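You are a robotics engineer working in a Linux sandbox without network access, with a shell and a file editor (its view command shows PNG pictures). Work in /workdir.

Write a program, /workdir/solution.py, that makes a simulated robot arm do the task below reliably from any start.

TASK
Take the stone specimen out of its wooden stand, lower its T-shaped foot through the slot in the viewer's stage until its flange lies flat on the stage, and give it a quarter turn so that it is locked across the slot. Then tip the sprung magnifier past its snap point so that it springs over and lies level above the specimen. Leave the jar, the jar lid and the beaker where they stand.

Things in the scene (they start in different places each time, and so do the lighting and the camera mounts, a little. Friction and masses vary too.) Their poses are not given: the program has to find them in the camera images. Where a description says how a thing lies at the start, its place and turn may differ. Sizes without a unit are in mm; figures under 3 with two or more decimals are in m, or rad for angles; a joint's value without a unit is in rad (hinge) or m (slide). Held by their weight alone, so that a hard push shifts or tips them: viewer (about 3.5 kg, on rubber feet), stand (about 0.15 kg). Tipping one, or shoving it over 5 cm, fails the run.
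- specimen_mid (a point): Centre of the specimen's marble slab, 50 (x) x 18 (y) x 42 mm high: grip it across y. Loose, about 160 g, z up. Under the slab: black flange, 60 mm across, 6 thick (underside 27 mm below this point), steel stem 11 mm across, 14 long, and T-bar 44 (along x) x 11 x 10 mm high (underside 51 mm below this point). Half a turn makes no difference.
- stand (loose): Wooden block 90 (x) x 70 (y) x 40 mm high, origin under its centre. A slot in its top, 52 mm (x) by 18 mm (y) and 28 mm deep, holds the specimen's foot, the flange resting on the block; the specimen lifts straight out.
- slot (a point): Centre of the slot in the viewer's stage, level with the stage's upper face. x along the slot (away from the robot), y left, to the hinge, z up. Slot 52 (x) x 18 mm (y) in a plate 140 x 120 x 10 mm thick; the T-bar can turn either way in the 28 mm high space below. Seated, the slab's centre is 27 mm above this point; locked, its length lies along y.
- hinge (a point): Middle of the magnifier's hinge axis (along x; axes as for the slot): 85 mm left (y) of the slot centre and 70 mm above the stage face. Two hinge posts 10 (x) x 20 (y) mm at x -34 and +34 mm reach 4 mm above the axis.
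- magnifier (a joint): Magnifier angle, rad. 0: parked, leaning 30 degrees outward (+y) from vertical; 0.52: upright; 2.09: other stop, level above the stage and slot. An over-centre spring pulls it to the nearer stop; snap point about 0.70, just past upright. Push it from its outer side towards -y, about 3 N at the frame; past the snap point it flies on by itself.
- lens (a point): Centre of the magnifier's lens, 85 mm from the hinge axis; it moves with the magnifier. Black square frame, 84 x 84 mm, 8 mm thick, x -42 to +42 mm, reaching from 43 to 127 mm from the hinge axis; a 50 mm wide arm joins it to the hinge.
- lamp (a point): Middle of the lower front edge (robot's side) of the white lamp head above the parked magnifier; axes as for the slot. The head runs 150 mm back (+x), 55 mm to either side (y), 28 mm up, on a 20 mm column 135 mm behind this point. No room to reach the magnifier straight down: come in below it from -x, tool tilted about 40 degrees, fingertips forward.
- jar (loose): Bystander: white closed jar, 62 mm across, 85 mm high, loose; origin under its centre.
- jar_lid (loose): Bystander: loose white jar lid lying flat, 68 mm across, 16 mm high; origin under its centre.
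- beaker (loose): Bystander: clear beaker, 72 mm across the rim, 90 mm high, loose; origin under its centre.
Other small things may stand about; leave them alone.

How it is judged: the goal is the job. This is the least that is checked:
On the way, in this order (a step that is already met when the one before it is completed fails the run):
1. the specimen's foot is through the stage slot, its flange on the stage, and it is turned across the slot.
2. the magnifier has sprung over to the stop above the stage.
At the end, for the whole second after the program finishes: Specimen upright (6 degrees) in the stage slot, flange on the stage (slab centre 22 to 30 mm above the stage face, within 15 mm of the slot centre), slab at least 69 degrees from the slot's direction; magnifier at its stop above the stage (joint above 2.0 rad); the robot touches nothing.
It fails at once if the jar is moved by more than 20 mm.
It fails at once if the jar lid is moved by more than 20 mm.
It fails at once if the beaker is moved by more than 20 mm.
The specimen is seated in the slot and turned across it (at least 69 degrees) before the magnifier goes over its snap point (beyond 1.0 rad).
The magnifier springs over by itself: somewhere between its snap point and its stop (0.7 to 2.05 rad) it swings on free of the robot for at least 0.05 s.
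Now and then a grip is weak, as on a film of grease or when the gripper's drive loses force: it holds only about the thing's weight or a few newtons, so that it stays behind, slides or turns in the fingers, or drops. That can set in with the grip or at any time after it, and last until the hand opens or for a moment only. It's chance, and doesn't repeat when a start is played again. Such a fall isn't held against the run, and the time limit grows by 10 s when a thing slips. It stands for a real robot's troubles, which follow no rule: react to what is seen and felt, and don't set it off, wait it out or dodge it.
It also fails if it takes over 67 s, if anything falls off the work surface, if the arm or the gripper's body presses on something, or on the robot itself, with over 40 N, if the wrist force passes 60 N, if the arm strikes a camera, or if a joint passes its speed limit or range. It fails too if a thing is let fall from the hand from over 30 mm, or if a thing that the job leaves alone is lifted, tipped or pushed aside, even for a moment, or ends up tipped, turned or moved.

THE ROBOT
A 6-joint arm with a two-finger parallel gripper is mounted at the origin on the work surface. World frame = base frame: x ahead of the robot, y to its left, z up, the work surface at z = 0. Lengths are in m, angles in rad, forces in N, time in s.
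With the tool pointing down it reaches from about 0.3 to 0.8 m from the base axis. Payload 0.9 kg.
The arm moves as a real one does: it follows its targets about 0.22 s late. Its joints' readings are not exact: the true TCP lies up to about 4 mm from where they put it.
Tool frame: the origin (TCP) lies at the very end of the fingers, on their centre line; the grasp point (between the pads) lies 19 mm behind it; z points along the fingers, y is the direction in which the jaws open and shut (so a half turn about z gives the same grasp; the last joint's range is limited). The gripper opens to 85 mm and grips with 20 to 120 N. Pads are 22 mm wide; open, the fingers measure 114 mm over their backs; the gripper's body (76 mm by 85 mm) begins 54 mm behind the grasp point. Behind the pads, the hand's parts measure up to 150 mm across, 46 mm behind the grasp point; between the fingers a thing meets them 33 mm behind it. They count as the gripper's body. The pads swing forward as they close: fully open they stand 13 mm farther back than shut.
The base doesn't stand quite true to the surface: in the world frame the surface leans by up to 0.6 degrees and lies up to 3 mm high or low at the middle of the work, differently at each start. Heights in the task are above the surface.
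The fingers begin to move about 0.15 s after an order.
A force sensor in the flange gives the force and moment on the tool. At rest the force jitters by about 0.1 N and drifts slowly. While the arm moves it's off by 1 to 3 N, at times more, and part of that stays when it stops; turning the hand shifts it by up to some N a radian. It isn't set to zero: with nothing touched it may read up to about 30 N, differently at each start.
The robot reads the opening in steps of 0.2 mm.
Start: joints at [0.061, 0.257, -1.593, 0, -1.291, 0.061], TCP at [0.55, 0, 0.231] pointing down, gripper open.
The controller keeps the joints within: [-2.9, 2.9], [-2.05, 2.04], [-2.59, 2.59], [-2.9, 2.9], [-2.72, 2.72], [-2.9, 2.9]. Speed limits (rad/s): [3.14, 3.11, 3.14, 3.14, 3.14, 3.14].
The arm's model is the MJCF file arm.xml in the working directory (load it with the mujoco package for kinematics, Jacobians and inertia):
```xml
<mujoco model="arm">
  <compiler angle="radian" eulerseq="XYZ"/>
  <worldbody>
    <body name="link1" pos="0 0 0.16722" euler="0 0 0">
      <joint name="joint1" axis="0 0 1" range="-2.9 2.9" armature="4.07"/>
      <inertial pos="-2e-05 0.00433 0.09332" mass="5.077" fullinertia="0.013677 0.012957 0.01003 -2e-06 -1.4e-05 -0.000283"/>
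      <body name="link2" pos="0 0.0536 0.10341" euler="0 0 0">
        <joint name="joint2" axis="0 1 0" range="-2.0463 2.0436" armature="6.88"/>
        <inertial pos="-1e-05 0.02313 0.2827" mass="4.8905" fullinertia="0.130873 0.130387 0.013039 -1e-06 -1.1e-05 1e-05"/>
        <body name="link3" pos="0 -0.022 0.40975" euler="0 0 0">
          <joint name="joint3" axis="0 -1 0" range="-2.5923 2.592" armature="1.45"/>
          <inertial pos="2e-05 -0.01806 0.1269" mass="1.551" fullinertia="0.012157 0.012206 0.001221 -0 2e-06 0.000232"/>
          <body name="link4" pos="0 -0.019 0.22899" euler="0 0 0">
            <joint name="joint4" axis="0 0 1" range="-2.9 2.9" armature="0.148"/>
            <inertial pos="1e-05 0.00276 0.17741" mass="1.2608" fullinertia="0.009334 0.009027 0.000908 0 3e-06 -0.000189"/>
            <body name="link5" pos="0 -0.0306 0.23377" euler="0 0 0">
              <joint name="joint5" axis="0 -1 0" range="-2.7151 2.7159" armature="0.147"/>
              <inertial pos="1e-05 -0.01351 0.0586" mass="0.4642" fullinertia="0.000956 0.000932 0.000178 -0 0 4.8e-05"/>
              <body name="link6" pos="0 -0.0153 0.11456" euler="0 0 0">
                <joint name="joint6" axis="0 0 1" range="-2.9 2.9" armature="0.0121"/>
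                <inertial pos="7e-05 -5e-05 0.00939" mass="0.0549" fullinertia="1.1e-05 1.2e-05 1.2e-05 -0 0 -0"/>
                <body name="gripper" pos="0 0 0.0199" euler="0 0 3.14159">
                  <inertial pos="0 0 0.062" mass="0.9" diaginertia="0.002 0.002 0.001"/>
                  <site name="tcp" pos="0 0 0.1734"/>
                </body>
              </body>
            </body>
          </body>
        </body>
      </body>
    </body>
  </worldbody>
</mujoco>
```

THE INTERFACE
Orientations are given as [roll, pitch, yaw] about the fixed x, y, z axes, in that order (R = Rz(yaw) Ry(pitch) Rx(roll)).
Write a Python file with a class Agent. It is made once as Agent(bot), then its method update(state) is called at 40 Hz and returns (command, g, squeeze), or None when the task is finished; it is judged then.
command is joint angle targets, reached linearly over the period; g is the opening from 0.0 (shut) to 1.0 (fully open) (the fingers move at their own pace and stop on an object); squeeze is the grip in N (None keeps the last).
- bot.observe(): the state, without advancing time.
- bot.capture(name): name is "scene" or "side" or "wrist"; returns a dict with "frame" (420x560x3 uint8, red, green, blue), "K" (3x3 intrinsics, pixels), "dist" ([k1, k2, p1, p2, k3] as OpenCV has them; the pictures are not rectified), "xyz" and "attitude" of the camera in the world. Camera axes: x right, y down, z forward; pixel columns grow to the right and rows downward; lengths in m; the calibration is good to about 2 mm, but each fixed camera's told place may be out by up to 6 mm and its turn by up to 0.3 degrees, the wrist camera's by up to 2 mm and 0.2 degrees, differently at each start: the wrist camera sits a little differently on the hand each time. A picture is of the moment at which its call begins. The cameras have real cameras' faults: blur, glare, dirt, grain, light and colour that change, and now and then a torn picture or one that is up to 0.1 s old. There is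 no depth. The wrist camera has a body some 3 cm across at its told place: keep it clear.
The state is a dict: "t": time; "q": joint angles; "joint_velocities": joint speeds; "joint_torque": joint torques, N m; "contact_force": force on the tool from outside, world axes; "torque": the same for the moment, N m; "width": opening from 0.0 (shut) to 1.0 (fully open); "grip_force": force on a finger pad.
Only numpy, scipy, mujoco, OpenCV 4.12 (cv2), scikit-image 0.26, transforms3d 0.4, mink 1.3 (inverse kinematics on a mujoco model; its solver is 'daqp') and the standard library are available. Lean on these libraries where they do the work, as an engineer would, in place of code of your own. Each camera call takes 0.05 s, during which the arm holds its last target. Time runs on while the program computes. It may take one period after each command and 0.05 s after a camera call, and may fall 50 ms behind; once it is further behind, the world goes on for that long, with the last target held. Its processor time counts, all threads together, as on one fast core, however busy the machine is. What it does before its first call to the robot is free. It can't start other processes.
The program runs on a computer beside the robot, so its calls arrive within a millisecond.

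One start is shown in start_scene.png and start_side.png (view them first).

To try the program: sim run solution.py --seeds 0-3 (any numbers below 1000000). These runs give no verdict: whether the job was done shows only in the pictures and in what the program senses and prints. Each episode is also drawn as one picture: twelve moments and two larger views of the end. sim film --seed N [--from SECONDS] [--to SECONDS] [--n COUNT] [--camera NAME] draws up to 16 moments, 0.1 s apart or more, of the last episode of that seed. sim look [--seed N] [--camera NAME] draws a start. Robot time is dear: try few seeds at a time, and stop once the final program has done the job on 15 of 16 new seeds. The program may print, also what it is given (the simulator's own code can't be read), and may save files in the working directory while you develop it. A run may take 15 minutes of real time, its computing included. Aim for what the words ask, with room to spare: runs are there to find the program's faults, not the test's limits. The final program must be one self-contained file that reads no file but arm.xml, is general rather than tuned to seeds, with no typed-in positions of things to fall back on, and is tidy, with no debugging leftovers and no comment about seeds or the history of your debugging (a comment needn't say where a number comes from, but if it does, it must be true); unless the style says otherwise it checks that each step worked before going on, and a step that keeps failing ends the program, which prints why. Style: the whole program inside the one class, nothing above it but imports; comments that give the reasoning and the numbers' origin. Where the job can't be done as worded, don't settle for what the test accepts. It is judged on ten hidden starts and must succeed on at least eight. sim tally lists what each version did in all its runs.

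View /workdir/start_scene.png

View /workdir/start_side.png

```bash
cd /workdir; ls -la; cat arm.xml | head -5; sim --help; sim run --help; sim look --help; sim film --help; nproc; python -V
```

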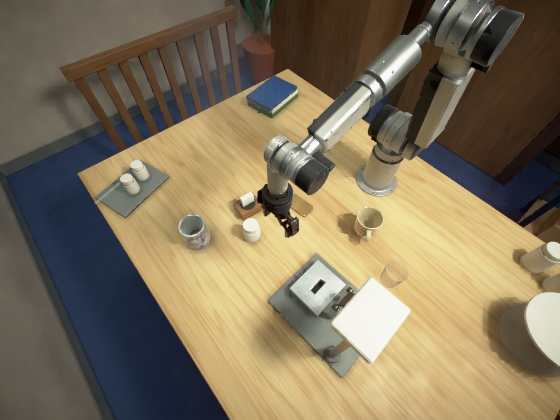

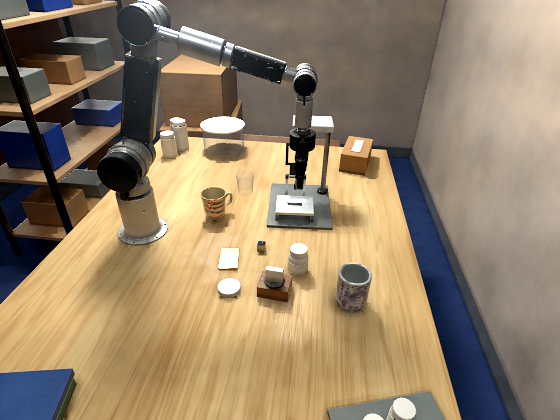

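```text
total 644
drwxr-xr-x  3 agent agent   4096 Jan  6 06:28 .
drwxr-xr-x 23 root  root    4096 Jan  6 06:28 ..
-rw-r--r--  1 agent agent   2078 Jan  1  1970 arm.xml
drwxr-xr-x  2 agent agent   4096 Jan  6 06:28 pics
-rw-r--r--  1 agent agent 296501 Jan  1  1970 start_scene.png
-rw-r--r--  1 agent agent 342048 Jan  1  1970 start_side.png
<mujoco model="arm">
  <compiler angle="radian" eulerseq="XYZ"/>
  <worldbody>
    <body name="link1" pos="0 0 0.16722" euler="0 0 0">
      <joint name="joint1" axis="0 0 1" range="-2.9 2.9" armature="4.07"/>
usage: sim [-h] {run,look,film,tally} ...

positional arguments:
  {run,look,film,tally}

options:
  -h, --help            show this help message and exit
usage: sim run [-h] [--seeds SEEDS] [--film] program

positional arguments:
  program

options:
  -h, --help     show this help message and exit
  --seeds SEEDS
  --film
usage: sim look [-h] [--seed SEED] [--camera CAMERA]

options:
  -h, --help       show this help message and exit
  --seed SEED
  --camera CAMERA
usage: sim film [-h] [--seed SEED] [--from START] [--to STOP] [--n N]
                [--camera CAMERA]

options:
  -h, --help       show this help message and exit
  --seed SEED
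  --from START
  --to STOP
  --n N
  --camera CAMERA
4
Python 3.13.15
```

```bash
cd /workdir; for s in 0 1; do sim look --seed $s; done; sim look --seed 0 --camera wrist; ls pics; sim tally
```

```text
picture: /workdir/pics/look_1.png
picture: /workdir/pics/look_2.png
picture: /workdir/pics/look_3.png
look_1.png
look_2.png
look_3.png
no runs yet
```

View /workdir/pics/look_1.png

View /workdir/pics/look_2.png

View /workdir/pics/look_3.png

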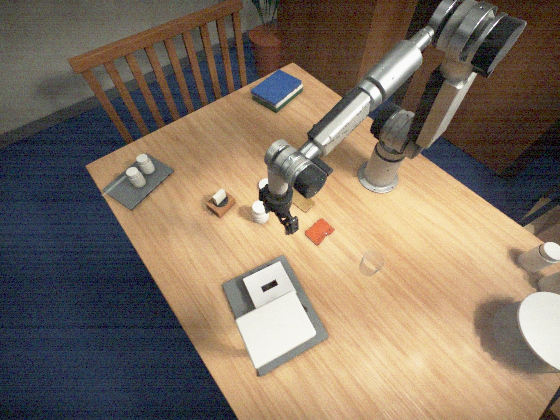

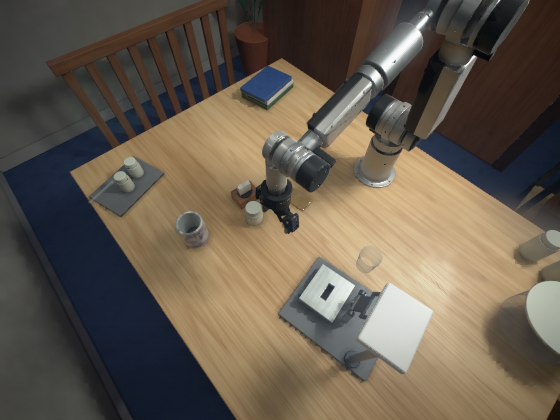

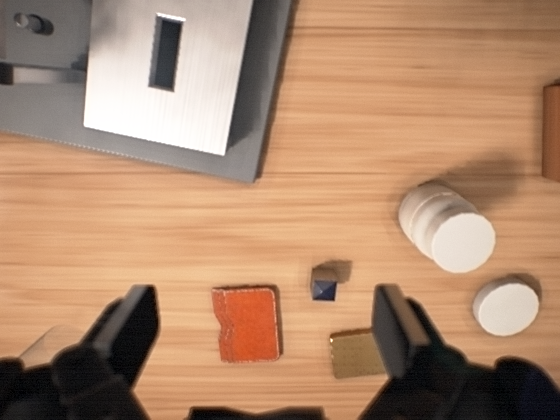

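```bash
cd /workdir; for s in 2 3 4 5 6 7 8 9 10 11 12 13; do sim look --seed $s; done; for s in 0 1 2 3 4 5; do sim look --seed $s --camera side; done; python -c "
import cv2,numpy as np
I=[cv2.imread(f'pics/look_{i}.png') for i in range(4,22)]
print(I[0].shape)
I1=[cv2.resize(i[130:420,130:480],None,fx=1.4,fy=1.4) for i in I[:12]]
cv2.imwrite('m1.png',np.vstack([np.hstack(I1[i:i+4]) for i in (0,4,8)]))
I2=[cv2.resize(i[90:340,130:430],None,fx=2,fy=2) for i in I[12:]]
cv2.imwrite('m2.png',np.vstack([np.hstack(I2[i:i+3]) for i in (0,3)]))
"
```

View /workdir/m1.png

View /workdir/m2.png

```text
picture: /workdir/pics/look_4.png
picture: /workdir/pics/look_5.png
picture: /workdir/pics/look_6.png
picture: /workdir/pics/look_7.png
picture: /workdir/pics/look_8.png
picture: /workdir/pics/look_9.png
picture: /workdir/pics/look_10.png
picture: /workdir/pics/look_11.png
picture: /workdir/pics/look_12.png
picture: /workdir/pics/look_13.png
picture: /workdir/pics/look_14.png
picture: /workdir/pics/look_15.png
picture: /workdir/pics/look_16.png
picture: /workdir/pics/look_17.png
picture: /workdir/pics/look_18.png
picture: /workdir/pics/look_19.png
picture: /workdir/pics/look_20.png
picture: /workdir/pics/look_21.png
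(420, 560, 3)
```

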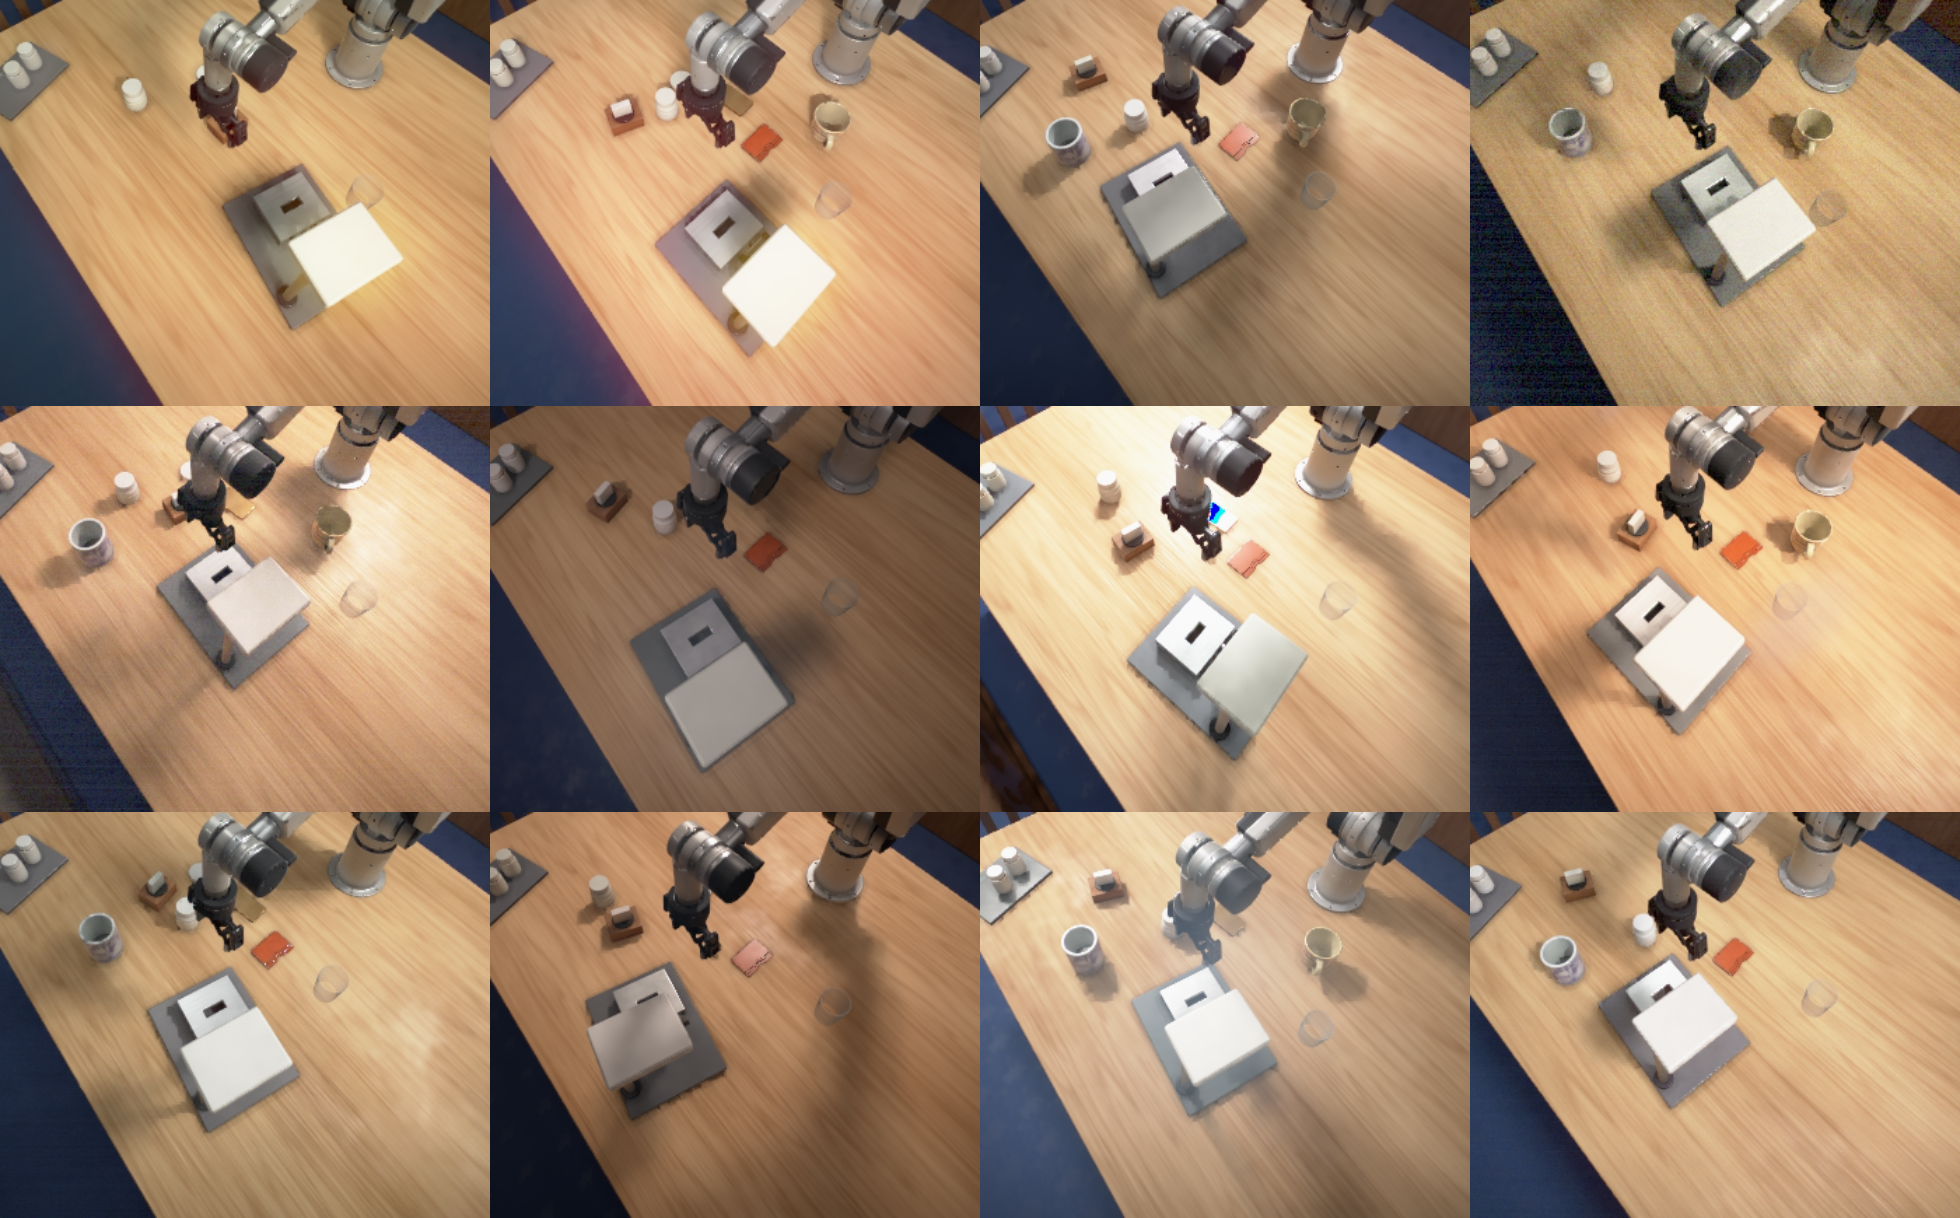

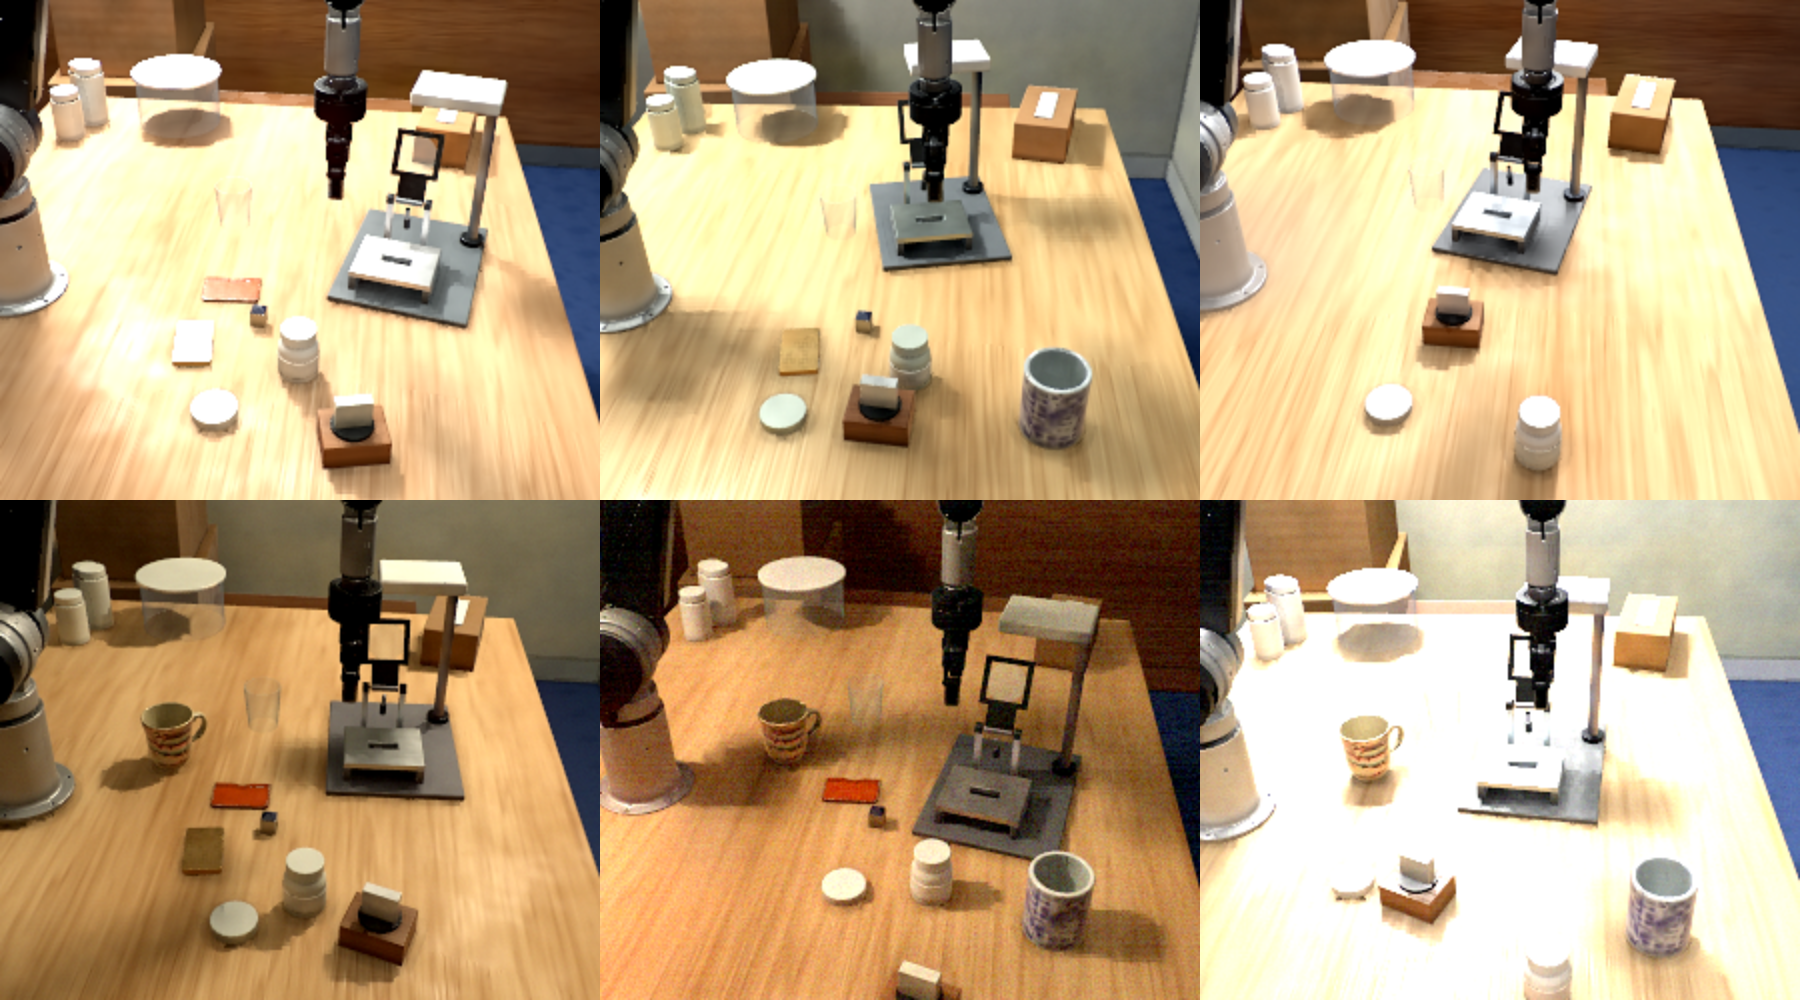

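```bash
cd /workdir; mkdir -p dev data; cat > dev/collect.py <<'E'
import numpy as np, mujoco, pickle, time, os
from scipy.spatial.transform import Rotation as Ro
class Agent:
    def __init__(s,bot):
        s.bot=bot; s.m=mujoco.MjModel.from_xml_path('arm.xml'); s.d=mujoco.MjData(s.m); s.g=s.run(); s.out=[]; s.log=[]
    def fk(s,q):
        s.d.qpos[:]=q; mujoco.mj_kinematics(s.m,s.d); mujoco.mj_comPos(s.m,s.d); return s.d.site_xpos[0].copy(), s.d.site_xmat[0].reshape(3,3).copy()
    def ik(s,p,R,q):
        q=q.copy(); J=np.zeros((6,6))
        for i in range(50):
            a,B=s.fk(q); e=np.r_[p-a,Ro.from_matrix(R@B.T).as_rotvec()]
            mujoco.mj_jacSite(s.m,s.d,J[:3],J[3:],0); q+=np.clip(np.linalg.solve(J.T@J+1e-5*np.eye(6),J.T@e),-.2,.2)
        return q
    def snap(s,names):
        for n in names:
            st=s.bot.observe(); c=s.bot.capture(n); c['name']=n; c['q']=np.array(st['q']); c['t']=st['t']; c['tcp']=s.fk(st['q']); s.out.append(c)
    def go(s,p,R,T):
        q1=s.ik(np.array(p),R,s.q); q0=s.q; n=int(T*40)
        for i in range(1,n+1):
            u=i/n; s.q=q0+(q1-q0)*u**3*(10-15*u+6*u*u); yield s.q,1.0,None
        for i in range(20): yield s.q,1.0,None
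    def run(s):
        s.q=np.array(s.st['q']); p,R=s.fk(s.q); print(s.st,p,R)
        s.snap(['wrist','scene','side'])
        for c in s.out: print({k:v for k,v in c.items() if k!='frame'})
        yield from s.go([.45,-.17,.32],R,1.3); s.snap(['wrist','scene','side'])
        yield from s.go([.48,-.17,.2],R,1.); s.snap(['wrist'])
        yield from s.go([.48,0,.3],R,1.); s.snap(['wrist'])
        k=len([f for f in os.listdir('data') if f.startswith('a')])
        pickle.dump((s.out,s.log),open(f'data/a{k}.pkl','wb'))
    def update(s,st):
        s.st=st; s.log.append((dict(st),getattr(s,'q',None))); return next(s.g,None)
E
sim run dev/collect.py --seeds 0; ls data
```

```text
seed 0: ran (6.5 s)
  peaks (forces smoothed over 0.04 s; joint_speed as a share of its limit): {'wrist_N': 1.23, 'joint_speed': 0.19}
  printed:
    {'t': 0.0, 'q': array([ 6.05906714e-02,  2.57648560e-01, -1.59394639e+00,  7.38972373e-05,
           -1.29110112e+00,  6.05673459e-02]), 'joint_velocities': array([ 6.88211510e-04, -4.21190471e-04, -1.23153711e-03, -7.71624620e-04,
           -1.52741150e-03,  4.99526048e-05]), 'joint_torque': array([-7.30236770e-02, -2.61258777e+01,  1.29036505e+01, -6.32958105e-01,
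           -2.63770002e-03,  2.16394422e-02]), 'contact_force': array([  5.62111439,  10.61065616, -17.76052884]), 'torque': array([ 0.19375939, -0.1434943 , -0.02373891]), 'grip_force': 0.0, 'width': 0.9993559718969554} [5.49710660e-01 8.84414558e-06 2.30750347e-01] [[ 9.99999389e-01  5.53731348e-06 -1.10569598e-03]
     [ 5.54182719e-06 -1.00000000e+00  4.07917118e-06]
     [-1.10569596e-03 -4.08529626e-06 -9.99999389e-01]]
    {'K': array([[379.89      ,   0.        , 279.5       ],
           [  0.        , 380.99833333, 209.5       ],
           [  0.        ,   0.        ,   1.        ]]), 'dist': array([-0.08095,  0.06   ,  0.     ,  0.     ,  0.     ]), 'xyz': array([ 0.63253953, -0.00672379,  0.37214377]), 'attitude': array([ 2.81817774e+00,  4.83969094e-04, -1.57033638e+00]), 'name': 'wrist', 'q': array([ 6.05906714e-02,  2.57648560e-01, -1.59394639e+00,  7.38972373e-05,
           -1.29110112e+00,  6.05673459e-02]), 't': 0.0, 'tcp': (array([5.49710660e-01, 8.84414558e-06, 2.30750347e-01]), array([[ 9.99999389e-01,  5.53731348e-06, -1.10569598e-03],
           [ 5.54182719e-06, -1.00000000e+00,  4.07917118e-06],
           [-1.10569596e-03, -4.08529626e-06, -9.99999389e-01]]))}
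    {'K': array([[290.61666667,   0.        , 279.5       ],
           [  0.        , 290.61666667, 209.5       ],
           [  0.        ,   0.        ,   1.        ]]), 'dist': array([0.0016, 0.    , 0.    , 0.    , 0.    ]), 'xyz': array([0.80373919, 0.31165882, 1.00542314]), 'attitude': array([-2.61071771, -0.01121976,  2.45476499]), 'name': 'scene', 'q': array([ 6.06032272e-02,  2.57667066e-01, -1.59397173e+00,  5.39449429e-05,
           -1.29111564e+00,  6.05950248e-02]), 't': 0.05, 'tcp': (array([5.49695042e-01, 8.88390289e-06, 2.30729820e-01]), array([[ 9.99999324e-01, -4.05473992e-06, -1.16279112e-03],
           [-4.07638349e-06, -1.00000000e+00, -1.86110947e-05],
           [-1.16279105e-03,  1.86158221e-05, -9.99999324e-01]]))}
    {'K': array([[380.340625,   0.      , 280.6375  ],
           [  0.      , 380.340625, 210.405625],
           [  0.      ,   0.      ,   1.      ]]), 'dist': array([0., 0., 0., 0., 0.]), 'xyz': array([ 0.59230701, -1.02367145,  0.80285192]), 'attitude': array([-2.14539637, -0.00833152,  0.09748154]), 'name': 'side', 'q': array([ 6.05976896e-02,  2.57653705e-01, -1.59396364e+00,  9.09107752e-05,
           -1.29108934e+00,  6.06028189e-02]), 't': 0.1, 'tcp': (array([5.49706047e-01, 1.74657788e-05, 2.30739107e-01]), array([[ 9.99999375e-01, -2.76334479e-05, -1.11727629e-03],
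           [-2.76113978e-05, -9.99999999e-01,  1.97509717e-05],
           [-1.11727683e-03, -1.97201098e-05, -9.99999376e-01]]))}
seed 0 drawn, picture: /workdir/pics/film_1_0.png
1 run
a0.pkl
```

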